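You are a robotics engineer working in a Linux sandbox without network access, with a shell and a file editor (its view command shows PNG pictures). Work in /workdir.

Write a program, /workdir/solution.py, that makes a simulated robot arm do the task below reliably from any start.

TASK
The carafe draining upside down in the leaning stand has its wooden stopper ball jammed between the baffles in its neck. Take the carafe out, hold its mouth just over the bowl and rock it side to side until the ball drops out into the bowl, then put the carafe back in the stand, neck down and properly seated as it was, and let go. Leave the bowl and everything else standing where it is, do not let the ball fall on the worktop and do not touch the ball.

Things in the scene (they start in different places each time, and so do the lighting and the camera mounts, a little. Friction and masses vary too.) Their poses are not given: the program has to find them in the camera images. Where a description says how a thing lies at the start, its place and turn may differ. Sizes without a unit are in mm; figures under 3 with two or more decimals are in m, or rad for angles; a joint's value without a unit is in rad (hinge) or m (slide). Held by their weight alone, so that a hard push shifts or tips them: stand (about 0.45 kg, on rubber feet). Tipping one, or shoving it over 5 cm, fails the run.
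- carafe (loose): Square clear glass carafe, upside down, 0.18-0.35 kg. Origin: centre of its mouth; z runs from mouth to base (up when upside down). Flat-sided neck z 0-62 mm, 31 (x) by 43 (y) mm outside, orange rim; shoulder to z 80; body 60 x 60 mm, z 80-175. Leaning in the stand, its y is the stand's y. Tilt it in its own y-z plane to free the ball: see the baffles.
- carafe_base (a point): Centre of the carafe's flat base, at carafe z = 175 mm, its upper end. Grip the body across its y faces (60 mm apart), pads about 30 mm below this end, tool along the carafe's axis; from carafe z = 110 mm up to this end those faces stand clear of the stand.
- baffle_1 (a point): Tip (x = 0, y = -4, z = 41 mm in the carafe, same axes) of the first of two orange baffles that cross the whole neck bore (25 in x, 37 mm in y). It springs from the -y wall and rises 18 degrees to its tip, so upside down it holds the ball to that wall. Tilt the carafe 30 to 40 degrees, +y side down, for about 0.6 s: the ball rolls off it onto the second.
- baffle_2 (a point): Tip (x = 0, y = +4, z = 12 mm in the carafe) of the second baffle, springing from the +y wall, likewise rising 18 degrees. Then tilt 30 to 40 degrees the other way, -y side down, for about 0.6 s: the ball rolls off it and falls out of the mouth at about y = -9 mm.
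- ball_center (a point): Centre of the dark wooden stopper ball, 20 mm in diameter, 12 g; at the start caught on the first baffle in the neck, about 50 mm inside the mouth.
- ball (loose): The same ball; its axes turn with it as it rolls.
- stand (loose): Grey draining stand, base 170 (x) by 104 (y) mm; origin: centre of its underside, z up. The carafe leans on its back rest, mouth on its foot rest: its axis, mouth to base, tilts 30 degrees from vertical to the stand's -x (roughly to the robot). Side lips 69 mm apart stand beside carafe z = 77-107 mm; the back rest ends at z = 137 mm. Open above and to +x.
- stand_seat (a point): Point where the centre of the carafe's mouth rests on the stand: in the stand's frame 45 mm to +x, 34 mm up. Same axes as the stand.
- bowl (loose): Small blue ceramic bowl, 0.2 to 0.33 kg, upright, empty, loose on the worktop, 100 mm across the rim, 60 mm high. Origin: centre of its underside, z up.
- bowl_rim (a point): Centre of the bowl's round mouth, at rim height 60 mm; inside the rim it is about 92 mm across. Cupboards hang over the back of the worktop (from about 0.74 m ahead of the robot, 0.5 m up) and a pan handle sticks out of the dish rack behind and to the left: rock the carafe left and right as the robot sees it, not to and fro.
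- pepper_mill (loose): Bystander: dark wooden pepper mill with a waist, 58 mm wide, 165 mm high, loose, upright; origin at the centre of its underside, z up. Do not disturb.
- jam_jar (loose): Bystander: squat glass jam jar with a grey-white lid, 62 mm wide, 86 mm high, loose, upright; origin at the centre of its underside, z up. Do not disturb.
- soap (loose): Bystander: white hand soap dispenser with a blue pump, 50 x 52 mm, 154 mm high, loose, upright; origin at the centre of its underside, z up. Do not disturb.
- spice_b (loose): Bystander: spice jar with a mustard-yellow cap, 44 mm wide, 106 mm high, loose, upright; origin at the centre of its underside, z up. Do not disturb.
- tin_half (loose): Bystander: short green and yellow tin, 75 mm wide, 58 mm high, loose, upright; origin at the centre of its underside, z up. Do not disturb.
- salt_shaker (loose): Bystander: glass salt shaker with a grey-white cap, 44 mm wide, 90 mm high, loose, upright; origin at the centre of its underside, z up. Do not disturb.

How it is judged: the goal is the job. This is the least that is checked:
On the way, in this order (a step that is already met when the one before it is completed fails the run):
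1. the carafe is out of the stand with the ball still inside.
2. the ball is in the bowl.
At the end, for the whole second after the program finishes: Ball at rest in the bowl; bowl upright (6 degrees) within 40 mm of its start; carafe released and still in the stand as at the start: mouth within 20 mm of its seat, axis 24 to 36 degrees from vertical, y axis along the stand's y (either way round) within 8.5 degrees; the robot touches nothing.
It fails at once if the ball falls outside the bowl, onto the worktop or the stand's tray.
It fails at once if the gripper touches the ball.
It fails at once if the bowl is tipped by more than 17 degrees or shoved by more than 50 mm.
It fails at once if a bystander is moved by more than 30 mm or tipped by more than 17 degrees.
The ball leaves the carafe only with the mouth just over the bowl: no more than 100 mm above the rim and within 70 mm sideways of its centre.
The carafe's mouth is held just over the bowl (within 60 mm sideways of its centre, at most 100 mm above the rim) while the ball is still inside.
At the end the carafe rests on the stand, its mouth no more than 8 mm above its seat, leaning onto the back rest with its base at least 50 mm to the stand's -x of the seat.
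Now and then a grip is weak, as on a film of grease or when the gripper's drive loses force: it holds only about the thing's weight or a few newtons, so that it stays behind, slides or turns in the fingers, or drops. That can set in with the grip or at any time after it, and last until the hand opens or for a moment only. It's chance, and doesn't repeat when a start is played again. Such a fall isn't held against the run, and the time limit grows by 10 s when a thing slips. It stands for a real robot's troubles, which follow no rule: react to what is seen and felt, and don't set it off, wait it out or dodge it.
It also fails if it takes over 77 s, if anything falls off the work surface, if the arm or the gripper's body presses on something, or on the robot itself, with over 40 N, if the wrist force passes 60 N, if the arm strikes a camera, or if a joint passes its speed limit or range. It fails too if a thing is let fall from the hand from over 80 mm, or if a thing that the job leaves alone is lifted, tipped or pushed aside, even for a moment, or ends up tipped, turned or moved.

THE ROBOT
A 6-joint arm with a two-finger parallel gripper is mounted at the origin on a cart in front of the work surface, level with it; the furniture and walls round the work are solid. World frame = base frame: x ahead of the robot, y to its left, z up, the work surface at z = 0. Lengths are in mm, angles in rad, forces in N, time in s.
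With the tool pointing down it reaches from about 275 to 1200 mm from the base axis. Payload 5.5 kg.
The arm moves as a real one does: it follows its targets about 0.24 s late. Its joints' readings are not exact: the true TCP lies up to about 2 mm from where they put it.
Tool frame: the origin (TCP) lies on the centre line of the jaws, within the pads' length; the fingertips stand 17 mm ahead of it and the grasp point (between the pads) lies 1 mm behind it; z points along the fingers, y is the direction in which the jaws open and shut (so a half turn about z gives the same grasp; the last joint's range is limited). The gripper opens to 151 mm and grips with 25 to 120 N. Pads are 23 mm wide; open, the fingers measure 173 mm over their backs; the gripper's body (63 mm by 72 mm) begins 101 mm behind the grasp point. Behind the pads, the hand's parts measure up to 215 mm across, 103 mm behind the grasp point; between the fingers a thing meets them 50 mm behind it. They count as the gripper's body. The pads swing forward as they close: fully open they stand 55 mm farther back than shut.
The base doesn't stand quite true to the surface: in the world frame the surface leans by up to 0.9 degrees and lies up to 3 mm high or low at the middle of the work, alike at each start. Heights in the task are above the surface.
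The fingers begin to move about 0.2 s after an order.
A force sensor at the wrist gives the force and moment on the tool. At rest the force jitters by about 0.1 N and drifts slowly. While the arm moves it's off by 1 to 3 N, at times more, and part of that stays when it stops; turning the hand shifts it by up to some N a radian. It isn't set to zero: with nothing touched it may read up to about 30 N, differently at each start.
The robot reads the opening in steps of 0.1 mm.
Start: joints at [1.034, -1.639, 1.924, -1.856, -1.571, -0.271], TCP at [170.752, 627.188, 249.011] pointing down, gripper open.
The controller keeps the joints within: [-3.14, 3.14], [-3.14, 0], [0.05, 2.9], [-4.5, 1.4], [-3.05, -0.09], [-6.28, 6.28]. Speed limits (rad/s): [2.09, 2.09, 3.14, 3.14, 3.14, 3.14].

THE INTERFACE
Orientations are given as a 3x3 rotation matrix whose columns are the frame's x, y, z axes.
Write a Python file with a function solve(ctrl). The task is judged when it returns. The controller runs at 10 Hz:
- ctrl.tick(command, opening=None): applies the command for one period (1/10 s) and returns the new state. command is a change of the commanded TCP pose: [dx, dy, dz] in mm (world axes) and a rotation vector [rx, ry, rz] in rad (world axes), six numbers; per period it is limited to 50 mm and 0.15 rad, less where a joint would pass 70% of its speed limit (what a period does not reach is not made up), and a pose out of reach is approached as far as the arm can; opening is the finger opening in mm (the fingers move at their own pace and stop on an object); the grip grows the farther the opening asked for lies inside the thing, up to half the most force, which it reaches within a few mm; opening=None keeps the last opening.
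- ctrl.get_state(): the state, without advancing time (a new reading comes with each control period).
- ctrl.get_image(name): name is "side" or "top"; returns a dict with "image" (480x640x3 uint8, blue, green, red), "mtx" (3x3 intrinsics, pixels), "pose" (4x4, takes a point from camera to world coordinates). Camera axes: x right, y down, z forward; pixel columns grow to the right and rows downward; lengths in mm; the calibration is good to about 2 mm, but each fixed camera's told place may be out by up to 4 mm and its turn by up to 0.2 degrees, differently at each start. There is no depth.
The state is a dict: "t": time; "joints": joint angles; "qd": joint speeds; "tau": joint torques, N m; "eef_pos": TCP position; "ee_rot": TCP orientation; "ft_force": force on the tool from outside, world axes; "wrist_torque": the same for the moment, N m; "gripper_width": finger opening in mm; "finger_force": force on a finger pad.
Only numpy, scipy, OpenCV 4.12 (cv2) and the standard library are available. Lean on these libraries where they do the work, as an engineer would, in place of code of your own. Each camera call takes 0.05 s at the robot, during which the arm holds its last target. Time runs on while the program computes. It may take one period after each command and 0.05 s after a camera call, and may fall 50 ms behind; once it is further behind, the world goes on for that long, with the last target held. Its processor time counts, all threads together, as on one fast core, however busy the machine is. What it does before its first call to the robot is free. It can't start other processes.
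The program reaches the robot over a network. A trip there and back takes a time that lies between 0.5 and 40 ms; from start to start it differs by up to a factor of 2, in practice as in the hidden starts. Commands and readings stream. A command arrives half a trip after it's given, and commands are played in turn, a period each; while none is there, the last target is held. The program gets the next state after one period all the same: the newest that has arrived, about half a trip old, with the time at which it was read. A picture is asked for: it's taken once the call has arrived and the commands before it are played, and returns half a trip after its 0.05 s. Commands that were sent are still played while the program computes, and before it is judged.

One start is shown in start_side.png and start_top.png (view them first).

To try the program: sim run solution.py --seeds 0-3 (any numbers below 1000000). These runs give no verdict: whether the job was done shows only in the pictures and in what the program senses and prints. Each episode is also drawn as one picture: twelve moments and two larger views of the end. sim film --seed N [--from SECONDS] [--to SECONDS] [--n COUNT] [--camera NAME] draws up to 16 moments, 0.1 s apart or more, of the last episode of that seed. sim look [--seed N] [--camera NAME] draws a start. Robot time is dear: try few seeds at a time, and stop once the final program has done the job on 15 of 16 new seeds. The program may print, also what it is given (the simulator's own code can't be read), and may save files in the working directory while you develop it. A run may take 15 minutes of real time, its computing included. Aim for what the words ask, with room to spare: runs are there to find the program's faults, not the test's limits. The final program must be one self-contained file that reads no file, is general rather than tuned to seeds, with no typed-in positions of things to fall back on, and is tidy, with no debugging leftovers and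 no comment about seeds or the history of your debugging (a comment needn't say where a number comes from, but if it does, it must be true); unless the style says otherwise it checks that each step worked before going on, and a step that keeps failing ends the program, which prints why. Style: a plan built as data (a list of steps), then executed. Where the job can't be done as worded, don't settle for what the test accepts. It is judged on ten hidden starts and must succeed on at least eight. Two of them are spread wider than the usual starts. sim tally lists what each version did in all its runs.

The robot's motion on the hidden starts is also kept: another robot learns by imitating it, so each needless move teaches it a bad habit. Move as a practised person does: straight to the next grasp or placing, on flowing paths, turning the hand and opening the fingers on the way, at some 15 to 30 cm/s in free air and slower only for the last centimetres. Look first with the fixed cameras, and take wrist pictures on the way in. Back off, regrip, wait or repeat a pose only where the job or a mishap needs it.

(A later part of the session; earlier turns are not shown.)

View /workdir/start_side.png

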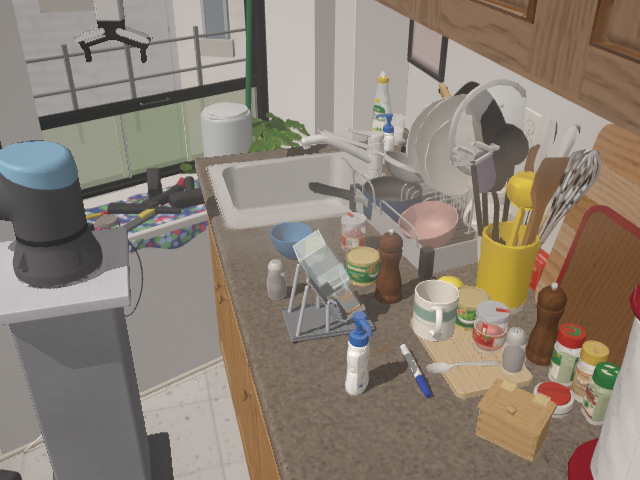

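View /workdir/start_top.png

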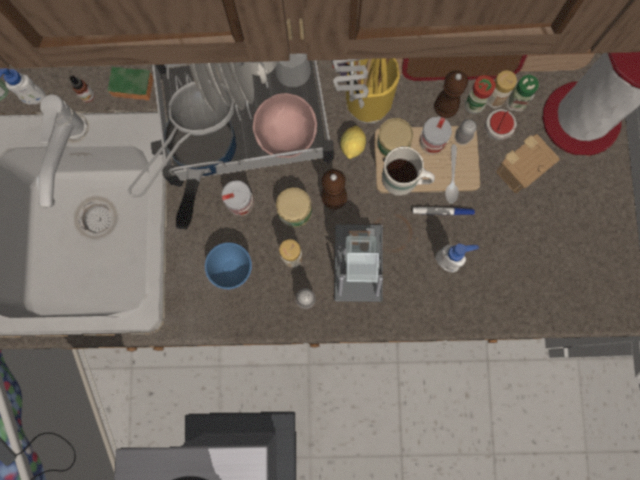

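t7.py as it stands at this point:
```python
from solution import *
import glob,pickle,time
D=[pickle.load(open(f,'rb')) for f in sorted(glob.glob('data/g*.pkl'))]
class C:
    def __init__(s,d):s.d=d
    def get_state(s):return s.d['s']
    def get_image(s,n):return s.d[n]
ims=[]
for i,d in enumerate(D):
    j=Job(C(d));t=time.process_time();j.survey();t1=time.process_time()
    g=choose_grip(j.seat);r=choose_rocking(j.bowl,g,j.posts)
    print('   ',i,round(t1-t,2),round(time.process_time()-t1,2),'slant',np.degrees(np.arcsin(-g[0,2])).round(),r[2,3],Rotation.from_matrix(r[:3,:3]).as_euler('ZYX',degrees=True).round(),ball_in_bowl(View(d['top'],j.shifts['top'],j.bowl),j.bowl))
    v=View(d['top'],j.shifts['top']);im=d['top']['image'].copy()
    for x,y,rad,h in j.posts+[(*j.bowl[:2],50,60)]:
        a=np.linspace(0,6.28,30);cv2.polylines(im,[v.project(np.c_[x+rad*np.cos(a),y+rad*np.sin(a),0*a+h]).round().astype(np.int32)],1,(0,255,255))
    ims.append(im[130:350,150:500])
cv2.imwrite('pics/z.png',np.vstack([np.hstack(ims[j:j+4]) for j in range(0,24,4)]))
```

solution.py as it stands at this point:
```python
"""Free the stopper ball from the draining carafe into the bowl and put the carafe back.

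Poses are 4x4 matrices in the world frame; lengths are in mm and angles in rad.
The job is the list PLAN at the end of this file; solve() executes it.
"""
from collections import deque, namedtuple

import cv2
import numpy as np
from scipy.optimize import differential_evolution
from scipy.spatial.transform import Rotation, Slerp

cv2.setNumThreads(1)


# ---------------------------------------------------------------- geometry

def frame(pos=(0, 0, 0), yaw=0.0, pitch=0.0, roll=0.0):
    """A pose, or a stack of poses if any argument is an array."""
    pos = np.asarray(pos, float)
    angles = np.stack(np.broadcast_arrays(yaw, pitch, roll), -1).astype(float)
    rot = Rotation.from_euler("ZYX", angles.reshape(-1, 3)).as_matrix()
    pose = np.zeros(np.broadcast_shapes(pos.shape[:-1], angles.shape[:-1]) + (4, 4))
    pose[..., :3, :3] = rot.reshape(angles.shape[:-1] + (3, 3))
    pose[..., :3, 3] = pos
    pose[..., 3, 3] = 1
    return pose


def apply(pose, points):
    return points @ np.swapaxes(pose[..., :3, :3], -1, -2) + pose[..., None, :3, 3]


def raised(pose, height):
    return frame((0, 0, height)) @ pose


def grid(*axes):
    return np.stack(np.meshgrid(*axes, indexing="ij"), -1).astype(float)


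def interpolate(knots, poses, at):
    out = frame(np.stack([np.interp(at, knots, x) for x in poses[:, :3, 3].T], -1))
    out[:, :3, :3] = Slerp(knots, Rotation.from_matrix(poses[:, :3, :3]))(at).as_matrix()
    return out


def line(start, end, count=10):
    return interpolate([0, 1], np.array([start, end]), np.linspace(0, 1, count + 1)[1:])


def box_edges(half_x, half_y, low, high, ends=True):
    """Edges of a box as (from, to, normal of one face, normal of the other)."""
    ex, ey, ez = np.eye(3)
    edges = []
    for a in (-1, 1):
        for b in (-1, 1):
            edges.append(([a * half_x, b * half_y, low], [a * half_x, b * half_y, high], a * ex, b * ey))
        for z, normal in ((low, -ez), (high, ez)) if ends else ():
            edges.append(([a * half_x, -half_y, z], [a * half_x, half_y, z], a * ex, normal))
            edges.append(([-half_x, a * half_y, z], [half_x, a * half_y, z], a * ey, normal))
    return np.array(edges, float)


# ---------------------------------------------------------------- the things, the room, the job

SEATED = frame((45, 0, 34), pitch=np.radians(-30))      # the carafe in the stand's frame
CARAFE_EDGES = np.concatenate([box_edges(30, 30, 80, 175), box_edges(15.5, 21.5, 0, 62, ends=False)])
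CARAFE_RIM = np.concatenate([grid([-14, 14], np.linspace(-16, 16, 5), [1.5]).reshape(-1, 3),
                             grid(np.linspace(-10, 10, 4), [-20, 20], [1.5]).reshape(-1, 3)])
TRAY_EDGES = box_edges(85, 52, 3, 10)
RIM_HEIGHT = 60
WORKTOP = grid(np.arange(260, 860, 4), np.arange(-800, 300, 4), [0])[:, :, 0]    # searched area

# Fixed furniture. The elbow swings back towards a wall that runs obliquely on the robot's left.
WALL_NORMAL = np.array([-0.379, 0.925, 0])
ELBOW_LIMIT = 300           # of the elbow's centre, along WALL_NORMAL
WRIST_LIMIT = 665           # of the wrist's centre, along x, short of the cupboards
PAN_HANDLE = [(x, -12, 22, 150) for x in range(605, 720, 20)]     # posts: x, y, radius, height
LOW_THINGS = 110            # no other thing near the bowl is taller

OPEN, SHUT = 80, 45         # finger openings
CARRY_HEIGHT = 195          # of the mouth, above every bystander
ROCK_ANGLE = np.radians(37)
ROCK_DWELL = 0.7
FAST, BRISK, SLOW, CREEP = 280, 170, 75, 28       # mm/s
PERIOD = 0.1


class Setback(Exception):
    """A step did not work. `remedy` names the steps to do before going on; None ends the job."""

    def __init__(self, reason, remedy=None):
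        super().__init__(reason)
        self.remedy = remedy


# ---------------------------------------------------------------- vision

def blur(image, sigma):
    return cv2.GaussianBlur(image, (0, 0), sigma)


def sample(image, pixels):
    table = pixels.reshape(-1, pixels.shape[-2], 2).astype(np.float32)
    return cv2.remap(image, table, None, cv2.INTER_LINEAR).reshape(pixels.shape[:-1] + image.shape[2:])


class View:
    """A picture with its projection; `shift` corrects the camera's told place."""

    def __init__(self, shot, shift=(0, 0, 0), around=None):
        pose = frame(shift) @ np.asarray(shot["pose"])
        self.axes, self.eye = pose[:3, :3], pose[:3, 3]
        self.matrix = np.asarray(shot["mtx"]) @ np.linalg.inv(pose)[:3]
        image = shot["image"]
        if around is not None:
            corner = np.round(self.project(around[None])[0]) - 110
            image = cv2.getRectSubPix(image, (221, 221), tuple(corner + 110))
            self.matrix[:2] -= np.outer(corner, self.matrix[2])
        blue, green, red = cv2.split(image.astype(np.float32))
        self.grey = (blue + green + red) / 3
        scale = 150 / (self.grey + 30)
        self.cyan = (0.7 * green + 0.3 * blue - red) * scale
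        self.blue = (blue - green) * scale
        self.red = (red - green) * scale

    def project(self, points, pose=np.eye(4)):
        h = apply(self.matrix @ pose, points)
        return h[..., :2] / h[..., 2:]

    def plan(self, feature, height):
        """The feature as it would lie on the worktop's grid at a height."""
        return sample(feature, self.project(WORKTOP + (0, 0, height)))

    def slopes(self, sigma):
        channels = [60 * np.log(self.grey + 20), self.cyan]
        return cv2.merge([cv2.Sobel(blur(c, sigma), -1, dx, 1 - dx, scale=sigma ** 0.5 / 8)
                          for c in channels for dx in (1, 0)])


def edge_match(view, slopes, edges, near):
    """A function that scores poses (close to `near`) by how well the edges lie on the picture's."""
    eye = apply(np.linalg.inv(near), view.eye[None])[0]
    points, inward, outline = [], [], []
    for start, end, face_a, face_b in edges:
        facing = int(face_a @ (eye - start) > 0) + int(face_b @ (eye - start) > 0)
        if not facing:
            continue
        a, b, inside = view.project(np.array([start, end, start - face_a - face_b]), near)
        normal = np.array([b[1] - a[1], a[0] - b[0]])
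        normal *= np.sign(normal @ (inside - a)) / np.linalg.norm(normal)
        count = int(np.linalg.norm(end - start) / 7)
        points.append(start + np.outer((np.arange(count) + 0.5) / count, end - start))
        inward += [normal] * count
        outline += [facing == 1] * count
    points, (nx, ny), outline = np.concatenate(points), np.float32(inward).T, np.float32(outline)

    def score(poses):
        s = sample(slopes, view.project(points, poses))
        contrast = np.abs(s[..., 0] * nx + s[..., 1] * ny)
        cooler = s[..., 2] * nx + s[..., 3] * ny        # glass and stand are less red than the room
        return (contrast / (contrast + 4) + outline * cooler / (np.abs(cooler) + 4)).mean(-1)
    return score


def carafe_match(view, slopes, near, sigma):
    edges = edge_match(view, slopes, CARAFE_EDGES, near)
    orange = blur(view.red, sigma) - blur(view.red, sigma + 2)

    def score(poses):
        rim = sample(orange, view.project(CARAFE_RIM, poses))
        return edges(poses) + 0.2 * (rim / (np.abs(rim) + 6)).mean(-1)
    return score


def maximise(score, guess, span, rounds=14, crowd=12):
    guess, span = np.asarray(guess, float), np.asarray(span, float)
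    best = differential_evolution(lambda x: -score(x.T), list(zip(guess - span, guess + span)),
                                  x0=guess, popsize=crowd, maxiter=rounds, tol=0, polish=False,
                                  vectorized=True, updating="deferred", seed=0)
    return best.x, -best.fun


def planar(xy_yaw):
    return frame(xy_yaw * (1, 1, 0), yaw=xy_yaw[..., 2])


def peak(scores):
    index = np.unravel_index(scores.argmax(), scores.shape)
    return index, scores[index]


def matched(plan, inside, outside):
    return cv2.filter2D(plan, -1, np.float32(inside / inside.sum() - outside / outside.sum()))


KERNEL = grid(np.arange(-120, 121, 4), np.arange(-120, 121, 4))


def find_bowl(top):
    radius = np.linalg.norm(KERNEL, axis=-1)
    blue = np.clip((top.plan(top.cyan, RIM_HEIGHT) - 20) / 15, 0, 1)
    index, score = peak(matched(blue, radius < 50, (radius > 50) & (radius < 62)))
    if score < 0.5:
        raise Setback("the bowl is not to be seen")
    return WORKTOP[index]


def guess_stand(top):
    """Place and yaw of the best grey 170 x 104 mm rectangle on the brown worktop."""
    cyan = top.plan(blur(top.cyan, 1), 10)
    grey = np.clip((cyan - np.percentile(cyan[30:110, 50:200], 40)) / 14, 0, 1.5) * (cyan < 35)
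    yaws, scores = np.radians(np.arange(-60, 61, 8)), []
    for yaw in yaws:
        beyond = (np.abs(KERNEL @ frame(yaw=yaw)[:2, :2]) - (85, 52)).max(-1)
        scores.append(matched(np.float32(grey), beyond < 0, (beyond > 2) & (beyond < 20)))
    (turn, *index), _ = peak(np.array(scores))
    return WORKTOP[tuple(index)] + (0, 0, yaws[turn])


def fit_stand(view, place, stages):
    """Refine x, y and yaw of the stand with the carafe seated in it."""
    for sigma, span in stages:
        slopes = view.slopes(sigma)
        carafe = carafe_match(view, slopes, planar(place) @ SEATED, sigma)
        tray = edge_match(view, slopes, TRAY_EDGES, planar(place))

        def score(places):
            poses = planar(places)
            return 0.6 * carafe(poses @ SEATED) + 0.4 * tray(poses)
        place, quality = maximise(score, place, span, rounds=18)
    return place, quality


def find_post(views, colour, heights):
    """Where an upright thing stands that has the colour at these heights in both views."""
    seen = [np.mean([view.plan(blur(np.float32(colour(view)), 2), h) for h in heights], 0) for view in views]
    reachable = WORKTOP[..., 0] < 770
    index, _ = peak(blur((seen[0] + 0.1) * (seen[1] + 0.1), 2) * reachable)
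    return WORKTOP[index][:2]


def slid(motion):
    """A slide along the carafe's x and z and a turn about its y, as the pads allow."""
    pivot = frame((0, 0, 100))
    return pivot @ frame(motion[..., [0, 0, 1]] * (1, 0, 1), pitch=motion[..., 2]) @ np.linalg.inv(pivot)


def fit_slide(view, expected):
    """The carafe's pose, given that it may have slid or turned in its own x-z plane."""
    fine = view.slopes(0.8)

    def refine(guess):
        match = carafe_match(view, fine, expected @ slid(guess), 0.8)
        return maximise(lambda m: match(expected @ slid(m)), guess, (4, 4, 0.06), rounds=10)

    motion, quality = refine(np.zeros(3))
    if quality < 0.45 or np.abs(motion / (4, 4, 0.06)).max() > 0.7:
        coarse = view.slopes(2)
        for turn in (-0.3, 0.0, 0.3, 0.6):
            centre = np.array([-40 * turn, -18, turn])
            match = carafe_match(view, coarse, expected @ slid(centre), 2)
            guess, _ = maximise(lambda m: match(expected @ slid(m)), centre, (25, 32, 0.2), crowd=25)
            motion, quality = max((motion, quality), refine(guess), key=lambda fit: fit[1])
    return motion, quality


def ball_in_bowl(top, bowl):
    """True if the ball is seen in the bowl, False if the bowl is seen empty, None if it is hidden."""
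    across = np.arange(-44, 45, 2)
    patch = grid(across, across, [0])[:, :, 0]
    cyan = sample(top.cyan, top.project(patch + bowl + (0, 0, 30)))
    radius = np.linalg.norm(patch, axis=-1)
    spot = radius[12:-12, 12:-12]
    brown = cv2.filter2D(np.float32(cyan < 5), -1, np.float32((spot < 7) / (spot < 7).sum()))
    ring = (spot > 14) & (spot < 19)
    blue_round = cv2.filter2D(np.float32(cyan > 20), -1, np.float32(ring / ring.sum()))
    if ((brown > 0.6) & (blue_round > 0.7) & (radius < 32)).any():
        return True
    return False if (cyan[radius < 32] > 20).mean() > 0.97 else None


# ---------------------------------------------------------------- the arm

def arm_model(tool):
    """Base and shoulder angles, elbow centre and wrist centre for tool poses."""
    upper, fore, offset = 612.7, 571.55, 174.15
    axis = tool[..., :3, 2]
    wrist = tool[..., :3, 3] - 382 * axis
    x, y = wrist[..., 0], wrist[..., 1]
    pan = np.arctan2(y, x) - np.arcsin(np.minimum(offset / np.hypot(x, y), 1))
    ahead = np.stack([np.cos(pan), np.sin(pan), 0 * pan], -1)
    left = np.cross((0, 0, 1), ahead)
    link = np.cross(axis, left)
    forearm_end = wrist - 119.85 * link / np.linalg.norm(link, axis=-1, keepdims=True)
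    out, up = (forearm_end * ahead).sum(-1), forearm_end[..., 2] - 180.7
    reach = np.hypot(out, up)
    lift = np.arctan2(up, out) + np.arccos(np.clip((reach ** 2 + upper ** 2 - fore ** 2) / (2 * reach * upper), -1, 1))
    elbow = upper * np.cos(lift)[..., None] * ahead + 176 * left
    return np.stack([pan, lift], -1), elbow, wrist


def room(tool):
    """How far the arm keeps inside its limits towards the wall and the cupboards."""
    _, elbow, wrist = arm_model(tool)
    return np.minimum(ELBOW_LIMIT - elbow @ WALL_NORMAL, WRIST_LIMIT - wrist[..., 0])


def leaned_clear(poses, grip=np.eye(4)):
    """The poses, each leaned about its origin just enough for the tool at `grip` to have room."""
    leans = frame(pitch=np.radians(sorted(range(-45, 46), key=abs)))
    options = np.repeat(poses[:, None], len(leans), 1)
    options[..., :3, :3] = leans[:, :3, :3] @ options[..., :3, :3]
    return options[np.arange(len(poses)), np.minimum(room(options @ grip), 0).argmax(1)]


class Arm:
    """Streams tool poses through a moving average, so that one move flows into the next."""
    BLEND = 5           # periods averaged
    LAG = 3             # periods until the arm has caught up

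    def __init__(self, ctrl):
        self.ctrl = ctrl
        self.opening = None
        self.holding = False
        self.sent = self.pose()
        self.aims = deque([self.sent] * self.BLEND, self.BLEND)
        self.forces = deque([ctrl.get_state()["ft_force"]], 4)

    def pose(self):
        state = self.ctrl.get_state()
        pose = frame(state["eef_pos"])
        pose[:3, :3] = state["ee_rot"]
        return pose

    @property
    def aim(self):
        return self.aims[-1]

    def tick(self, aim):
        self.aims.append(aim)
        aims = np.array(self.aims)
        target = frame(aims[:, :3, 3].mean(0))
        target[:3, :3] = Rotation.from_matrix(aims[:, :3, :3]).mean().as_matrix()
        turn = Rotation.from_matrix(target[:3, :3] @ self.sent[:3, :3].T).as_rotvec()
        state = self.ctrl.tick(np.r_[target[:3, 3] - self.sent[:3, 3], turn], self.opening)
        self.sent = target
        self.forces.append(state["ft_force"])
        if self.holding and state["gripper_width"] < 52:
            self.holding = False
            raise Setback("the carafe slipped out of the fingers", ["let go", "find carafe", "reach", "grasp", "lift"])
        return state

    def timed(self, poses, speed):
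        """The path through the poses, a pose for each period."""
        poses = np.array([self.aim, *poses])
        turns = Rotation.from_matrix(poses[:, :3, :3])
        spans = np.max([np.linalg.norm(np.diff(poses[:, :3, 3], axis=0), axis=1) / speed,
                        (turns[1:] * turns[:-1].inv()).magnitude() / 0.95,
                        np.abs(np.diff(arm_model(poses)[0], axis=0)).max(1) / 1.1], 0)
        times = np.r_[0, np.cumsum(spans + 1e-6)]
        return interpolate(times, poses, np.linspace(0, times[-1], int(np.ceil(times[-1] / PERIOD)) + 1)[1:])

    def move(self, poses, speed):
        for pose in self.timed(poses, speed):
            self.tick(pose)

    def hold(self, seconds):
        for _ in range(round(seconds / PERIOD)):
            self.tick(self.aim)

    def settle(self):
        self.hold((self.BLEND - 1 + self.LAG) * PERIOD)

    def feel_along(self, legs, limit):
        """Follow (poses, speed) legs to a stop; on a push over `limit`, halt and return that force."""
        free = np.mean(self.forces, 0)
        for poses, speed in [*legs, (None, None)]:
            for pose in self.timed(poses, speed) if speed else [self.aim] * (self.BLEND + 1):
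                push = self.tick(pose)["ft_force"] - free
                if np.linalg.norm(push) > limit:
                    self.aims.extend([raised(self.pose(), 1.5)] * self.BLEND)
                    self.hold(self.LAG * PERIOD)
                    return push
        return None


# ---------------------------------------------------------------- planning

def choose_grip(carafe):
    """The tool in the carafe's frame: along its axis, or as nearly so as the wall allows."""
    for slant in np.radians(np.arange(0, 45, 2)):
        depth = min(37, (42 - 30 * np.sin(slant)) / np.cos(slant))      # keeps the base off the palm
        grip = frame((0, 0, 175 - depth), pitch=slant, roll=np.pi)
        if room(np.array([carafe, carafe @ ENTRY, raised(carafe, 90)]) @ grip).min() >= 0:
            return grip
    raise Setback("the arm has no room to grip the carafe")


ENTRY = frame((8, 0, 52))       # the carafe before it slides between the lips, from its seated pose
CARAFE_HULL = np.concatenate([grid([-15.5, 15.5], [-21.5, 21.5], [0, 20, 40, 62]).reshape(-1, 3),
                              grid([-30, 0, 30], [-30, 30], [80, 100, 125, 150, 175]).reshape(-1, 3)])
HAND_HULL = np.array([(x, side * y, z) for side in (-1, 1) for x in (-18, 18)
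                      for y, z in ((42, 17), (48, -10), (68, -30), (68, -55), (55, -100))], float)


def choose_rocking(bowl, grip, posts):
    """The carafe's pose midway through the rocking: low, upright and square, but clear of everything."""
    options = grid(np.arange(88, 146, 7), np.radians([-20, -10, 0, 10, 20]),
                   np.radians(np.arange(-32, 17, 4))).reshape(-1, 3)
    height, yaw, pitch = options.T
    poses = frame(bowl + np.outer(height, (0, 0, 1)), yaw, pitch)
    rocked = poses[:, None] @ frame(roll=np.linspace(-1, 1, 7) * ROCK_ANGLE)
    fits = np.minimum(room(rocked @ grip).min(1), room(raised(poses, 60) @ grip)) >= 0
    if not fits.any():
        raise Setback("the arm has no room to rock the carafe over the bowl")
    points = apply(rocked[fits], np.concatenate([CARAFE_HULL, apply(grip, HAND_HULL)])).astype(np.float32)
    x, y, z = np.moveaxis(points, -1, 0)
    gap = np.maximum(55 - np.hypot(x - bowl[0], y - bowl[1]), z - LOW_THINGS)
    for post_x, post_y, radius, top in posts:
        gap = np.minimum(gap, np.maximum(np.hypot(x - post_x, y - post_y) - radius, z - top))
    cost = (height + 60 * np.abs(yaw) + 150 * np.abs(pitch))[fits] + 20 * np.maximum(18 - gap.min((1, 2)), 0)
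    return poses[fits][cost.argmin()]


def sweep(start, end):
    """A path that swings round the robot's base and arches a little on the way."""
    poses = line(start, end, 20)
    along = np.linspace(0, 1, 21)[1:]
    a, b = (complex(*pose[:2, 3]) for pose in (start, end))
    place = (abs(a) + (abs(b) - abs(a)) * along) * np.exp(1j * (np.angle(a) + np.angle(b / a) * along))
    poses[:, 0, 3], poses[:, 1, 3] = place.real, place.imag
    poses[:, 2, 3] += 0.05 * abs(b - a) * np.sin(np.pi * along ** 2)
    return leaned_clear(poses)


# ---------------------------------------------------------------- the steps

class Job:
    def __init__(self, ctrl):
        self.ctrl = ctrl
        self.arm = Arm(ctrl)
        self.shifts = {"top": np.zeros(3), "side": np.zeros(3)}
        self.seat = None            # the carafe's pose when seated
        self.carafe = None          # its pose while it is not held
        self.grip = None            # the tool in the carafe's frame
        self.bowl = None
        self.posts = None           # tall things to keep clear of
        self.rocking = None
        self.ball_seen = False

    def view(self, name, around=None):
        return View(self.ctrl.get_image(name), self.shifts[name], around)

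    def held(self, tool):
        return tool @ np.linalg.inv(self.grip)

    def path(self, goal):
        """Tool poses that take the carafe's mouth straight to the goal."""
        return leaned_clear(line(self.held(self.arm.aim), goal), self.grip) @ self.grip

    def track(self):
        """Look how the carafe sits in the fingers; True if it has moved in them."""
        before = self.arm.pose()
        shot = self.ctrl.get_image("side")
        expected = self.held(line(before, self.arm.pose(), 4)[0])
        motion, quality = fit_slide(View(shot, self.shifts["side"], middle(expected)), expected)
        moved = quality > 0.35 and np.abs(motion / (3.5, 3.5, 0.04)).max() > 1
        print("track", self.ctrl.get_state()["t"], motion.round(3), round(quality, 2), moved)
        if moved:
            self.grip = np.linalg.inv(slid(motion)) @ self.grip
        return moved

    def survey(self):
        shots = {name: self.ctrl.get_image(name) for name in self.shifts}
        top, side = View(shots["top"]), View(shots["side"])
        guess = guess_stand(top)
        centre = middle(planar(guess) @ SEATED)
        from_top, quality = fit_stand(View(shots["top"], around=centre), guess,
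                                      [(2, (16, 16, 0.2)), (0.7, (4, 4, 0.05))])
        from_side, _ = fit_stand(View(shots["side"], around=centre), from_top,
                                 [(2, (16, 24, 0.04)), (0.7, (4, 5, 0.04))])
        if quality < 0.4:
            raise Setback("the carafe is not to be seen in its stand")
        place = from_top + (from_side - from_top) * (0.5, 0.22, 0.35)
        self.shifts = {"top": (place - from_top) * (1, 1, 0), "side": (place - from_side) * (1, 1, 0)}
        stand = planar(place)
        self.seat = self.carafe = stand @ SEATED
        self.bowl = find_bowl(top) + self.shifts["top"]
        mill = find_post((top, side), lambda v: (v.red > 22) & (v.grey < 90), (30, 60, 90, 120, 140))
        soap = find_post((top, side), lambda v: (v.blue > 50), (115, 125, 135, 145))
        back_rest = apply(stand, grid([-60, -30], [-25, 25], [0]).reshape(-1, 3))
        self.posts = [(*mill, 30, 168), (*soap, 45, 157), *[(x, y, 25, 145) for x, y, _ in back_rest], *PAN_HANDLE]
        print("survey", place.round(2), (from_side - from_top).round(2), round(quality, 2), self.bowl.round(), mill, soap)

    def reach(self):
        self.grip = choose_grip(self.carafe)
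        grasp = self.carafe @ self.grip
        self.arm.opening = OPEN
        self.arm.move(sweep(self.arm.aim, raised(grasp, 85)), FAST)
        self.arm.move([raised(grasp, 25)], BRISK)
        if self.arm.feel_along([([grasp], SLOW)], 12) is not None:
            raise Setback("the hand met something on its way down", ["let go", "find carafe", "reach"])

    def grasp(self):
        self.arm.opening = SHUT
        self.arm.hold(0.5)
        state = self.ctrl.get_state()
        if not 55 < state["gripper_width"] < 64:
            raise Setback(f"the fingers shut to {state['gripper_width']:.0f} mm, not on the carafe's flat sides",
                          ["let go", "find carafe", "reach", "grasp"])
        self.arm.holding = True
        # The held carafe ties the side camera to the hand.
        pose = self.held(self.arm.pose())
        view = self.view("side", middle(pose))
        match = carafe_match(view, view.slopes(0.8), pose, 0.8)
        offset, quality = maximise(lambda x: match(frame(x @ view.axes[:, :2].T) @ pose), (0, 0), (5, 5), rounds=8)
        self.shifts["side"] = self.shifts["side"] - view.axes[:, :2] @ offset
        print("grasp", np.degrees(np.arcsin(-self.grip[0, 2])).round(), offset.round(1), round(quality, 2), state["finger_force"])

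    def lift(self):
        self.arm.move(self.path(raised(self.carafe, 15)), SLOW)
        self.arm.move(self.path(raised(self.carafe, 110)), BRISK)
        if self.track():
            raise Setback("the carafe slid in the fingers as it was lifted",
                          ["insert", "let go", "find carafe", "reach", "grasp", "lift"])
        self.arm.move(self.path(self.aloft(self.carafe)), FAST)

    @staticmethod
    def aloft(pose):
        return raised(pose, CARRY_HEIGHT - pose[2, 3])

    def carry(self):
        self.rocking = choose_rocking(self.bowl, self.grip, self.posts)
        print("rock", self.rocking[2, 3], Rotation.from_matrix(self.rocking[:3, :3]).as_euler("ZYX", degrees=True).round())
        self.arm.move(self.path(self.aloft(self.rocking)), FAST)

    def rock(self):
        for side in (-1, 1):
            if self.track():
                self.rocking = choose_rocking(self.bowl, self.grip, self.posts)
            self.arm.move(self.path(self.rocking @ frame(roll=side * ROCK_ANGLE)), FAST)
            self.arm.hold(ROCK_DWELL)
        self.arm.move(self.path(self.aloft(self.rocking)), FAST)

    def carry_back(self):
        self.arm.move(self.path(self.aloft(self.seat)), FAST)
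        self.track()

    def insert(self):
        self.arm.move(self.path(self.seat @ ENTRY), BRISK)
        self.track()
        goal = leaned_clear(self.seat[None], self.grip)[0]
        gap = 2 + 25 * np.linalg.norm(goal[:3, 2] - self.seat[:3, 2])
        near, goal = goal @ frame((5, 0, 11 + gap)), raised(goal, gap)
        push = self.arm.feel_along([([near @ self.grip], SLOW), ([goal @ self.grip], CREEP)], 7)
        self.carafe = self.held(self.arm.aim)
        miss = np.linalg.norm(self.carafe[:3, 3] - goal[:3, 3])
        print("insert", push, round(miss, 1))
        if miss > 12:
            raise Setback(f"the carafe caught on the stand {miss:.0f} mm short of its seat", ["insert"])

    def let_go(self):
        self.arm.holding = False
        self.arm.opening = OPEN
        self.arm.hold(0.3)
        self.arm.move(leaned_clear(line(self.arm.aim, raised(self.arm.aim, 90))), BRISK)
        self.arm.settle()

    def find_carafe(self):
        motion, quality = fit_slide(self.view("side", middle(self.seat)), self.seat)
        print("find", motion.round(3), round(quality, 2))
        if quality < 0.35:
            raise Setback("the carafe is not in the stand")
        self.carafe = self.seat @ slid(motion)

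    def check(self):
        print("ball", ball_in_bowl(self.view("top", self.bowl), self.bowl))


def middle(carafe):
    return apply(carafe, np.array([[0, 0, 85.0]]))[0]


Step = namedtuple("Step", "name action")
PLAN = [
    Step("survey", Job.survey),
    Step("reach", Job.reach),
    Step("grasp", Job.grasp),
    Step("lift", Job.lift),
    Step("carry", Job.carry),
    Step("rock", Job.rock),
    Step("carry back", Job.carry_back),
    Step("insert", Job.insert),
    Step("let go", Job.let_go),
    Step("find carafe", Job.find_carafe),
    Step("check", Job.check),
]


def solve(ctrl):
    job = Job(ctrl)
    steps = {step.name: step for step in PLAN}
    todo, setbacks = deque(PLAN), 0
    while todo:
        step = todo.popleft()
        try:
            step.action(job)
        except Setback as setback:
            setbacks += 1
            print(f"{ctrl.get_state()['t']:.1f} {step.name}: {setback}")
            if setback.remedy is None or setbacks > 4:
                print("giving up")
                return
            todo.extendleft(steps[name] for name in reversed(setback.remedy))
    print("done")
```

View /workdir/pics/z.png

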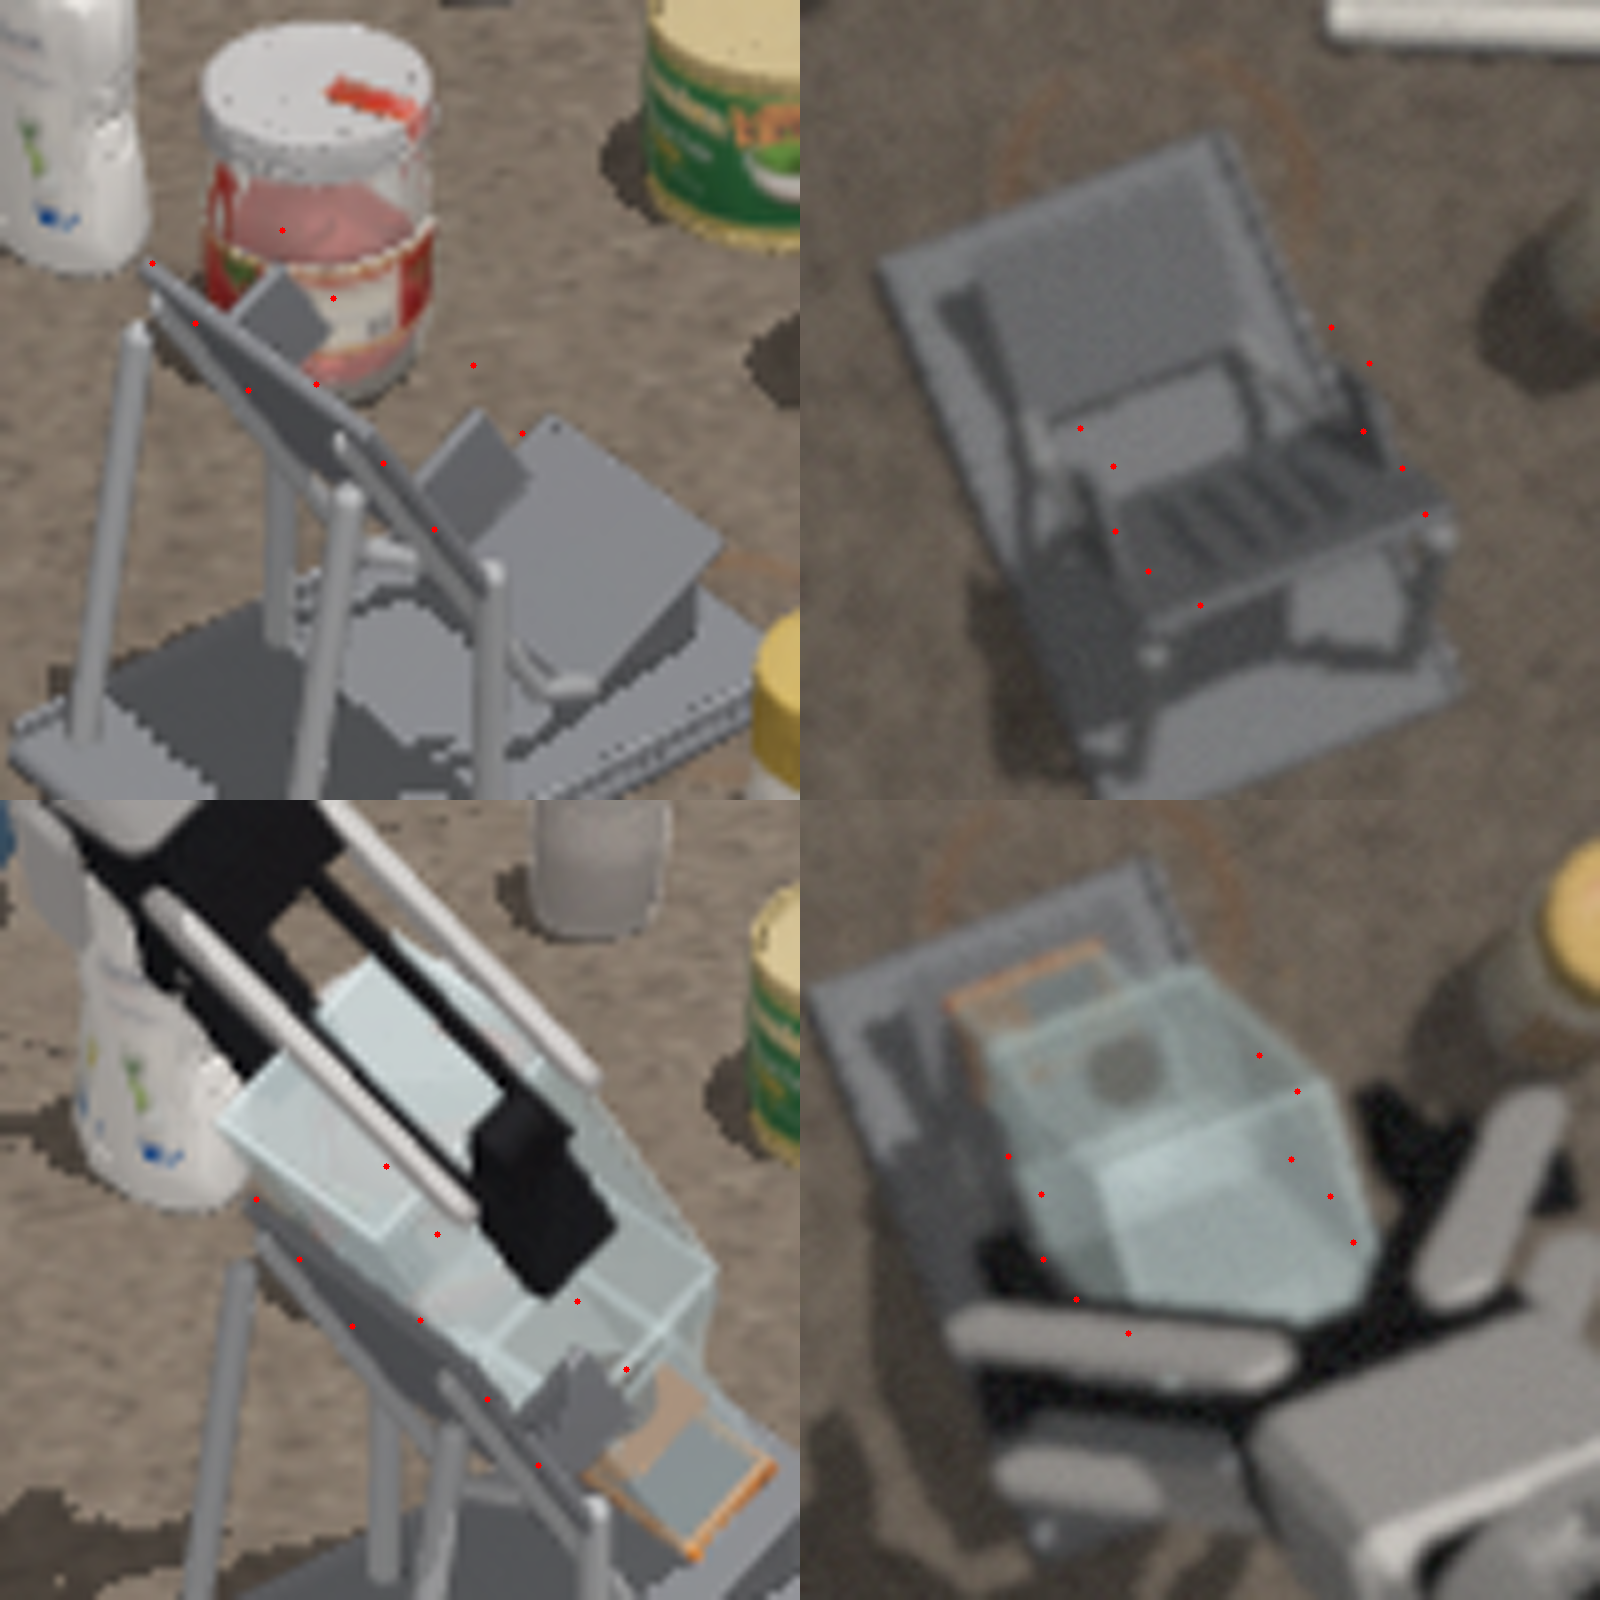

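```bash
cd /workdir; cat > t8.py <<'E'
from solution import *
import glob,pickle,time
np.set_printoptions(precision=0,suppress=True,linewidth=200)
D=[pickle.load(open(f,'rb')) for f in sorted(glob.glob('data/g*.pkl'))]
for i,d in enumerate(D):
    top,side=View(d['top']),View(d['side'])
    pl=lambda v,f:np.median(v.plan(f,0)[35:110,60:200])
    c=top.plan(top.cyan+top.blue,60);r=np.linalg.norm(KERNEL,axis=-1)
    ix,s=peak(matched(np.clip((c-30)/15,0,1),r<50,(r>50)&(r<62)))
    m=np.linalg.norm(WORKTOP-WORKTOP[ix],axis=-1)<44
    g=guess_stand(top);mm=np.linalg.norm(WORKTOP[...,:2]-g[:2],axis=-1)<60
    P=lambda f,m,h:np.percentile(top.plan(f,h)[m],[3,50,97])
    print(i,np.array([pl(v,f) for v in(top,side) for f in(v.grey,v.cyan,v.blue,v.red)]),round(s,2),'bowl',P(top.cyan,m,60),P(top.blue,m,60),'car',P(top.cyan,mm,60),P(top.blue,mm,60))
E
python3 t8.py
```

```text
0 [ 89. -14. -12.  11. 113. -16. -12.  12.] 0.94 bowl [31. 36. 41.] [21. 24. 27.] car [-15.   7.  10.] [-12.  -1.   3.]
1 [ 95. -12.  -9.   9. 118. -13. -10.  10.] 0.93 bowl [32. 37. 41.] [24. 28. 31.] car [-13.  10.  13.] [-10.   2.   4.]
2 [104. -16. -11.  12. 135. -17. -12.  13.] 0.95 bowl [34. 39. 44.] [26. 30. 34.] car [-15.   1.   6.] [-11.   1.   3.]
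3 [ 93. -12.  -8.  10. 117. -12.  -8.   9.] 0.92 bowl [30. 34. 40.] [27. 30. 36.] car [-13.   8.  12.] [-8.  3.  8.]
4 [109. -13. -10.  10. 118. -14. -11.  10.] 0.93 bowl [35. 39. 45.] [27. 31. 35.] car [-14.   8.  12.] [-10.   3.   7.]
5 [ 95. -13. -10.  10. 132. -12. -10.   9.] 0.93 bowl [29. 38. 41.] [19. 26. 29.] car [-15.   9.  12.] [-11.   3.   5.]
6 [ 93. -11.  -7.   9. 114. -13.  -8.  10.] 0.94 bowl [24. 31. 41.] [22. 29. 36.] car [-12.   9.  13.] [-8.  4.  8.]
7 [ 88. -12.  -9.  10. 138. -12. -10.   8.] 0.96 bowl [32. 38. 44.] [27. 32. 37.] car [-13.   8.  12.] [-10.   0.   3.]
8 [107. -18. -13.  14. 129. -17. -13.  13.] 0.92 bowl [32. 36. 42.] [22. 26. 30.] car [-18.   2.   5.] [-13.   2.   5.]
9 [102. -13. -10.  10. 137. -13. -10.  10.] 0.94 bowl [31. 37. 44.] [26. 33. 39.] car [-14.   5.  10.] [-11.   2.   3.]
10 [ 98. -14.  -9.  11. 112. -14. -11.  11.] 0.96 bowl [24. 30. 35.] [25. 30. 35.] car [-13.   4.   7.] [-8.  3.  6.]
11 [ 93. -12.  -8.  10. 113. -12.  -9.   9.] 0.93 bowl [31. 35. 42.] [25. 29. 35.] car [-12.  10.  13.] [-9.  2.  7.]
12 [100. -12.  -9.   9. 135. -13. -10.   9.] 0.97 bowl [34. 39. 45.] [26. 30. 35.] car [-12.   9.  13.] [-9.  3.  5.]
13 [ 92. -11.  -9.   8. 129. -11.  -8.   8.] 0.97 bowl [29. 34. 41.] [27. 32. 38.] car [-11.  10.  14.] [-9.  3.  5.]
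14 [ 98. -14.  -9.  11. 105. -16. -11.  12.] 0.96 bowl [30. 36. 40.] [25. 29. 32.] car [-15.   6.   9.] [-10.   5.   7.]
15 [111. -13. -10.  10. 116. -14. -12.  10.] 0.96 bowl [20. 29. 39.] [20. 28. 35.] car [-8.  2.  9.] [-5.  2.  5.]
16 [103. -13. -10.   9. 117. -14. -12.  11.] 0.93 bowl [32. 38. 43.] [26. 31. 35.] car [-13.   7.  11.] [-11.   0.   2.]
17 [ 84. -16. -12.  13. 106. -20. -14.  16.] 0.93 bowl [20. 27. 35.] [21. 26. 33.] car [-15.   3.   6.] [-10.  -2.   0.]
18 [ 90. -13. -10.  10. 122. -15. -11.  11.] 0.93 bowl [31. 37. 42.] [24. 28. 32.] car [-13.   8.  12.] [-10.   0.   7.]
19 [ 91. -13.  -9.  10. 103. -11.  -9.   9.] 0.95 bowl [24. 32. 40.] [21. 27. 32.] car [-13.   7.  11.] [-9.  4.  6.]
20 [ 82. -11.  -8.   8. 101. -13. -10.  10.] 0.94 bowl [28. 32. 42.] [20. 24. 31.] car [-10.   8.  12.] [-8.  2.  4.]
21 [ 99. -11.  -8.   9. 129. -12. -10.   9.] 0.95 bowl [27. 35. 42.] [26. 33. 39.] car [-11.   9.  13.] [-8.  3.  5.]
22 [107. -16. -10.  12. 117. -16. -12.  12.] 0.96 bowl [33. 39. 45.] [25. 29. 34.] car [-16.   4.   9.] [-10.   0.   7.]
23 [ 79. -13. -10.  11. 102. -17. -14.  13.] 0.95 bowl [26. 33. 39.] [21. 27. 31.] car [-14.   4.   8.] [-10.   1.   4.]
```

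```bash
cd /workdir; python3 - <<'E'
s=open('solution.py').read()
s=s.replace("self.blue = (blue - green) * scale","self.blue = (1.3 * blue - 0.3 * green - red) * scale")
s=s.replace("np.clip((top.plan(top.cyan, RIM_HEIGHT) - 20) / 15, 0, 1)","np.clip((top.plan(top.blue, RIM_HEIGHT) - 25) / 15, 0, 1)")
s=s.replace("* (cyan < 35)","* (top.plan(top.blue, 10) < 35)")
s=s.replace("lambda v: (v.blue > 50)","lambda v: v.blue - v.cyan > 45")
s=s.replace("cyan = sample(top.cyan, top.project(patch","blue = sample(top.blue, top.project(patch").replace("np.float32(cyan < 5)","np.float32(blue < 15)").replace("np.float32(cyan > 20)","np.float32(blue > 28)").replace("(cyan[radius < 32] > 20)","(blue[radius < 32] > 28)")
s=s.replace("LOW_THINGS = 110 ","LOW_THINGS = 106 ").replace("gap = np.maximum(55 - np.hypot(x - bowl[0], y - bowl[1]), z - LOW_THINGS)","gap = np.maximum(66 - np.hypot(x - bowl[0], y - bowl[1]), z - LOW_THINGS)").replace("np.maximum(18 - gap","np.maximum(16 - gap").replace("(0.5, 0.22, 0.35)","(0.5, 0.22, 0.25)")
open('solution.py','w').write(s)
E
OMP_NUM_THREADS=1 python3 t7.py | grep -v survey
```

View /workdir/pics/z.png

```text
    0 0.54 0.03 slant -0.0 88.0 [-20.   4.   0.] False
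    1 0.46 0.02 slant 26.0 95.0 [  0. -20.   0.] False
    2 0.45 0.03 slant 10.0 88.0 [0. 0. 0.] False
    3 0.51 0.03 slant -0.0 137.0 [0. 0. 0.] False
    4 0.44 0.02 slant 28.0 95.0 [  0. -16.   0.] False
    5 0.44 0.03 slant 26.0 95.0 [  0. -12.   0.] False
    6 0.42 0.02 slant 18.0 144.0 [ 10. -24.  -0.] False
    7 0.46 0.02 slant 6.0 95.0 [0. 0. 0.] False
    8 0.45 0.04 slant 12.0 88.0 [0. 0. 0.] False
    9 0.35 0.02 slant -0.0 144.0 [-20.  -8.   0.] False
    10 0.4 0.04 slant 10.0 95.0 [  0. -16.   0.] False
    11 0.46 0.05 slant 16.0 88.0 [ 0. -4.  0.] False
    12 0.49 0.03 slant -0.0 88.0 [0. 0. 0.] False
    13 0.42 0.03 slant -0.0 95.0 [0. 0. 0.] False
    14 0.44 0.03 slant -0.0 88.0 [0. 4. 0.] False
    15 0.45 0.04 slant 20.0 95.0 [-10.   0.   0.] False
    16 0.46 0.03 slant -0.0 88.0 [-10.   0.   0.] False
    17 0.45 0.11 slant 22.0 88.0 [0. 0. 0.] False
    18 0.39 0.02 slant -0.0 88.0 [20.  0.  0.] False
    19 0.41 0.02 slant -0.0 88.0 [0. 4. 0.] False
    20 0.42 0.03 slant -0.0 144.0 [10. -8.  0.] False
    21 0.41 0.05 slant -0.0 88.0 [0. 0. 0.] False
    22 0.52 0.03 slant -0.0 88.0 [0. 0. 0.] False
    23 0.46 0.05 slant 8.0 95.0 [0. 0. 0.] False
```

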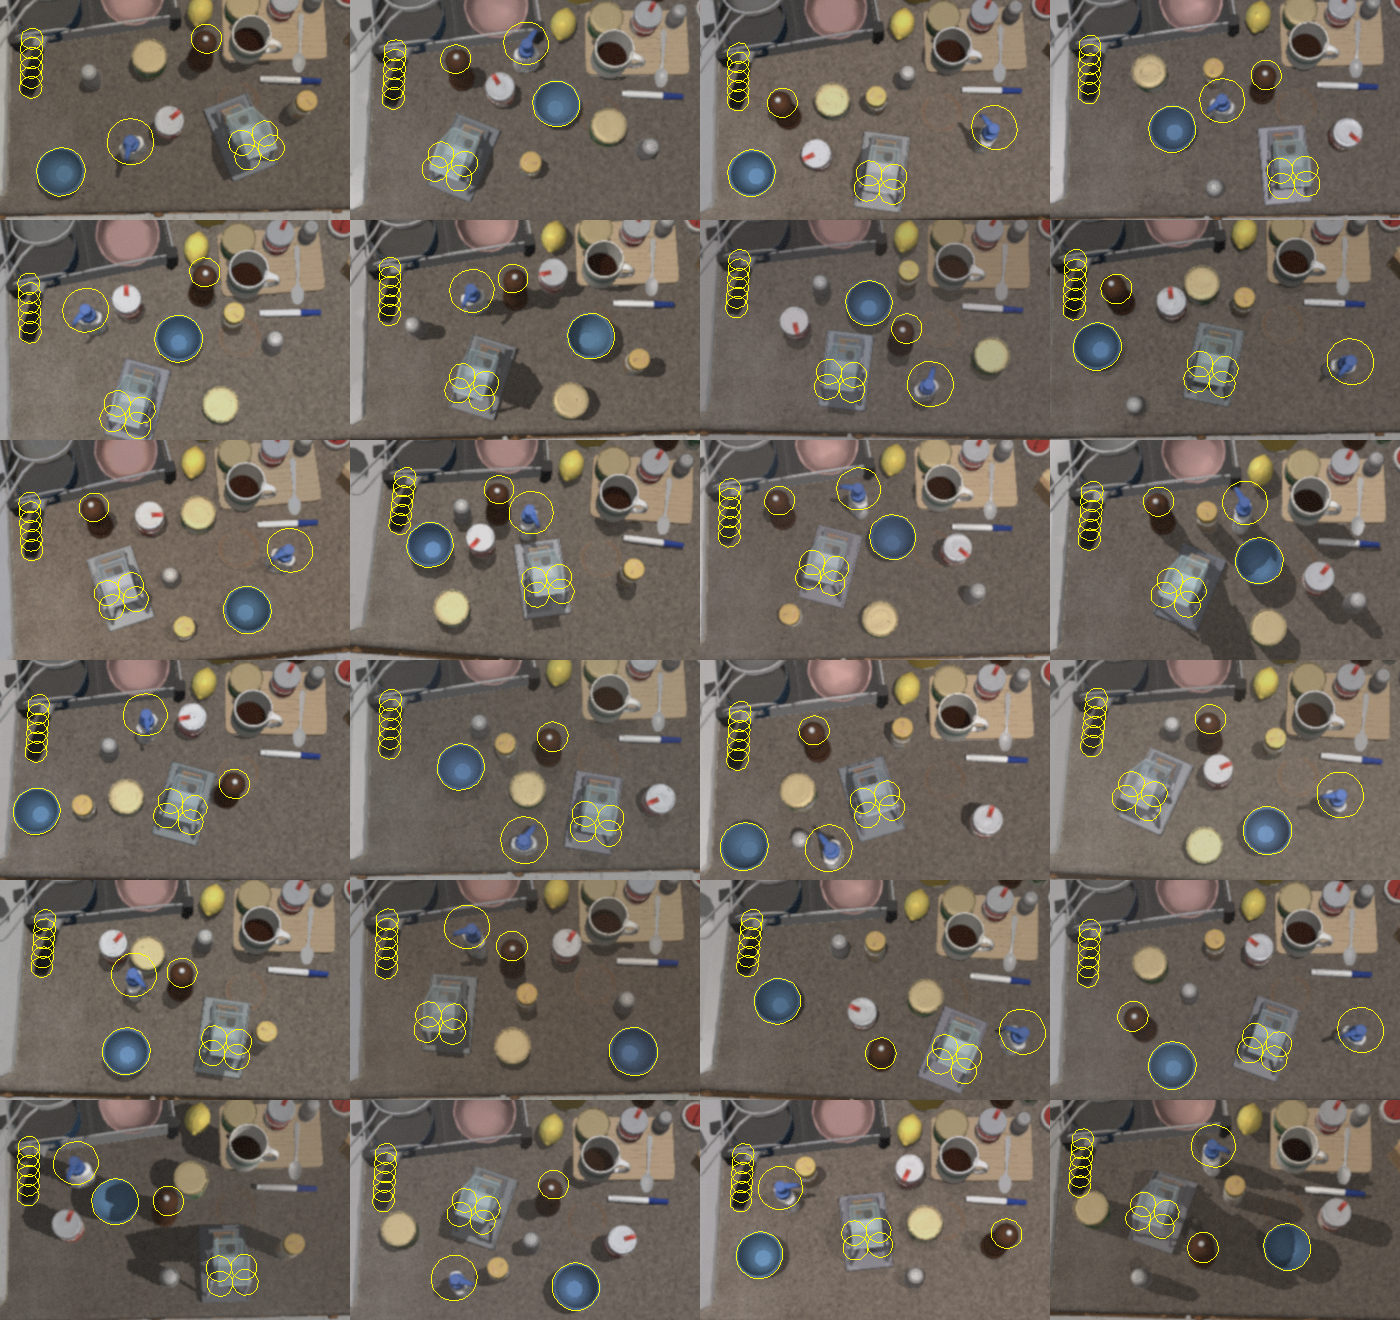

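```bash
cd /workdir; cat > dev.sh <<'E'
cat solution.py devtail.py > dev.py; sim run dev.py --seeds $1 | tee -a runs.txt
E
time bash dev.sh 0-3
```

```text
seed 0: ran (18.29 s, 0.2 s of it while the program computed)
  peaks (forces smoothed over 0.04 s; joint_speed as a share of its limit): {'wrist_N': 10.19, 'joint_speed': 0.28}
  printed:
    /workdir/logs/r1799217631.738.pkl
    survey [ 5.1168e+02 -1.4210e+02 -3.8000e-01] [-4.48  0.61  0.05] 0.65 [ 614. -340.    0.] [ 684. -132.] [ 716. -276.]
    grasp 26.0 [ 0.2 -0.1] 0.73 61.497366428375244
    track 6.6333 [-1.09  -2.059 -0.004] 0.72 False
    rock 95.0 [  0. -20.   0.]
    track 7.6917 [ 0.165 -0.874  0.001] 0.75 False
    track 9.1583 [ 0.178 -0.943 -0.002] 0.92 False
    track 12.8167 [ 1.434 -2.294  0.01 ] 0.78 False
    track 13.575 [ 0.552 -0.409 -0.001] 0.64 False
    insert None 0.0
    find [ 0.683 -0.689 -0.004] 0.73
    ball True
    done
seed 1: ran (21.38 s, 0.47 s of it while the program computed)
  peaks (forces smoothed over 0.04 s; joint_speed as a share of its limit): {'wrist_N': 7.47, 'joint_speed': 0.46}
  printed:
    /workdir/logs/r1799217631.732.pkl
    survey [ 5.2404e+02 -4.3635e+02  3.6000e-01] [  5.32 -10.87  -0.  ] 0.7 [447. -58.   0.] [ 692. -360.] [ 496. -204.]
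    grasp -0.0 [-1.2 -1.6] 0.68 61.75445795059204
    track 8.1833 [-0.919 -1.108 -0.002] 0.78 False
    rock 88.0 [-20.   4.   0.]
    track 9.9667 [ 2.040e+00 -3.927e+00 -2.000e-03] 0.66 True
    track 11.5333 [-2.334  1.445 -0.008] 0.71 False
    track 15.7917 [-2.646  2.714 -0.012] 0.81 False
    track 16.6583 [-1.852  3.76  -0.009] 0.71 True
    insert None 0.0
    find [ 0.351 -0.281 -0.01 ] 0.73
    ball True
    done
seed 2: ran (18.98 s, 0.28 s of it while the program computed)
  peaks (forces smoothed over 0.04 s; joint_speed as a share of its limit): {'wrist_N': 11.29, 'joint_speed': 0.28}
  printed:
    /workdir/logs/r1799217631.747.pkl
    survey [ 4.9647e+02 -1.9048e+02 -3.3000e-01] [-1.5   7.94  0.02] 0.68 [ 567. -426.    0.] [ 664. -268.] [ 648. -180.]
    grasp 26.0 [ 0.2 -1.2] 0.73 61.06276988983154
    track 6.9167 [-0.661 -1.162 -0.01 ] 0.75 False
    rock 95.0 [  0. -12.   0.]
    track 8.1833 [-0.061  1.087 -0.013] 0.84 False
    track 9.6417 [ 0.792  0.048 -0.024] 0.66 False
    track 13.5 [ 1.356 -1.384 -0.011] 0.79 False
    track 14.2667 [ 0.929  0.713 -0.013] 0.7 False
    insert None 0.0
    find [ 0.361 -1.066 -0.008] 0.72
    ball True
    done
seed 3: ran (30.86 s, 0.57 s of it while the program computed)
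  peaks (forces smoothed over 0.04 s; joint_speed as a share of its limit): {'wrist_N': 10.05, 'joint_speed': 0.39}
  printed:
    /workdir/logs/r1799217631.743.pkl
    survey [ 4.7498e+02 -4.1438e+02  7.0000e-02] [ 2.49 -1.81  0.01] 0.69 [ 545. -172.    0.] [ 632. -368.] [ 584. -280.]
    grasp -0.0 [1.3 1.3] 0.7 61.25286749982941
    track 8.1167 [-2.2609e+01 -4.0514e+01 -4.0000e-03] 0.73 True
    8.1 lift: the carafe slid in the fingers as it was lifted
    8.2 insert: the carafe slipped out of the fingers
    find [ 0.163 -1.28  -0.002] 0.74
    grasp -0.0 [-0. -0.] 0.72 61.60254120826721
    track 13.2083 [-1.16  -1.252  0.002] 0.76 False
    find [-2.780e-01  3.493e+00  2.000e-03] 0.73
    grasp -0.0 [0.8 1.6] 0.69 61.11873213778381
    track 18.675 [-9.850e-01 -2.019e+00 -2.000e-03] 0.75 False
    rock 137.0 [0. 0. 0.]
    track 20.05 [-1.726 -3.972 -0.015] 0.73 True
    track 21.5083 [-0.997  0.253  0.006] 0.68 False
    track 25.375 [0.708 1.841 0.006] 0.77 False
    track 26.1417 [ 2.276  2.619 -0.004] 0.65 False
    insert None 0.0
    find [0.115 2.438 0.004] 0.74
    ball True
    done
seed 0 drawn, picture: /workdir/pics/film_33_0.png
seed 1 drawn, picture: /workdir/pics/film_33_1.png
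seed 2 drawn, picture: /workdir/pics/film_33_2.png
seed 3 drawn, picture: /workdir/pics/film_33_3.png
4 run

real	2m1.205s
user	0m0.052s
sys	0m0.015s
```

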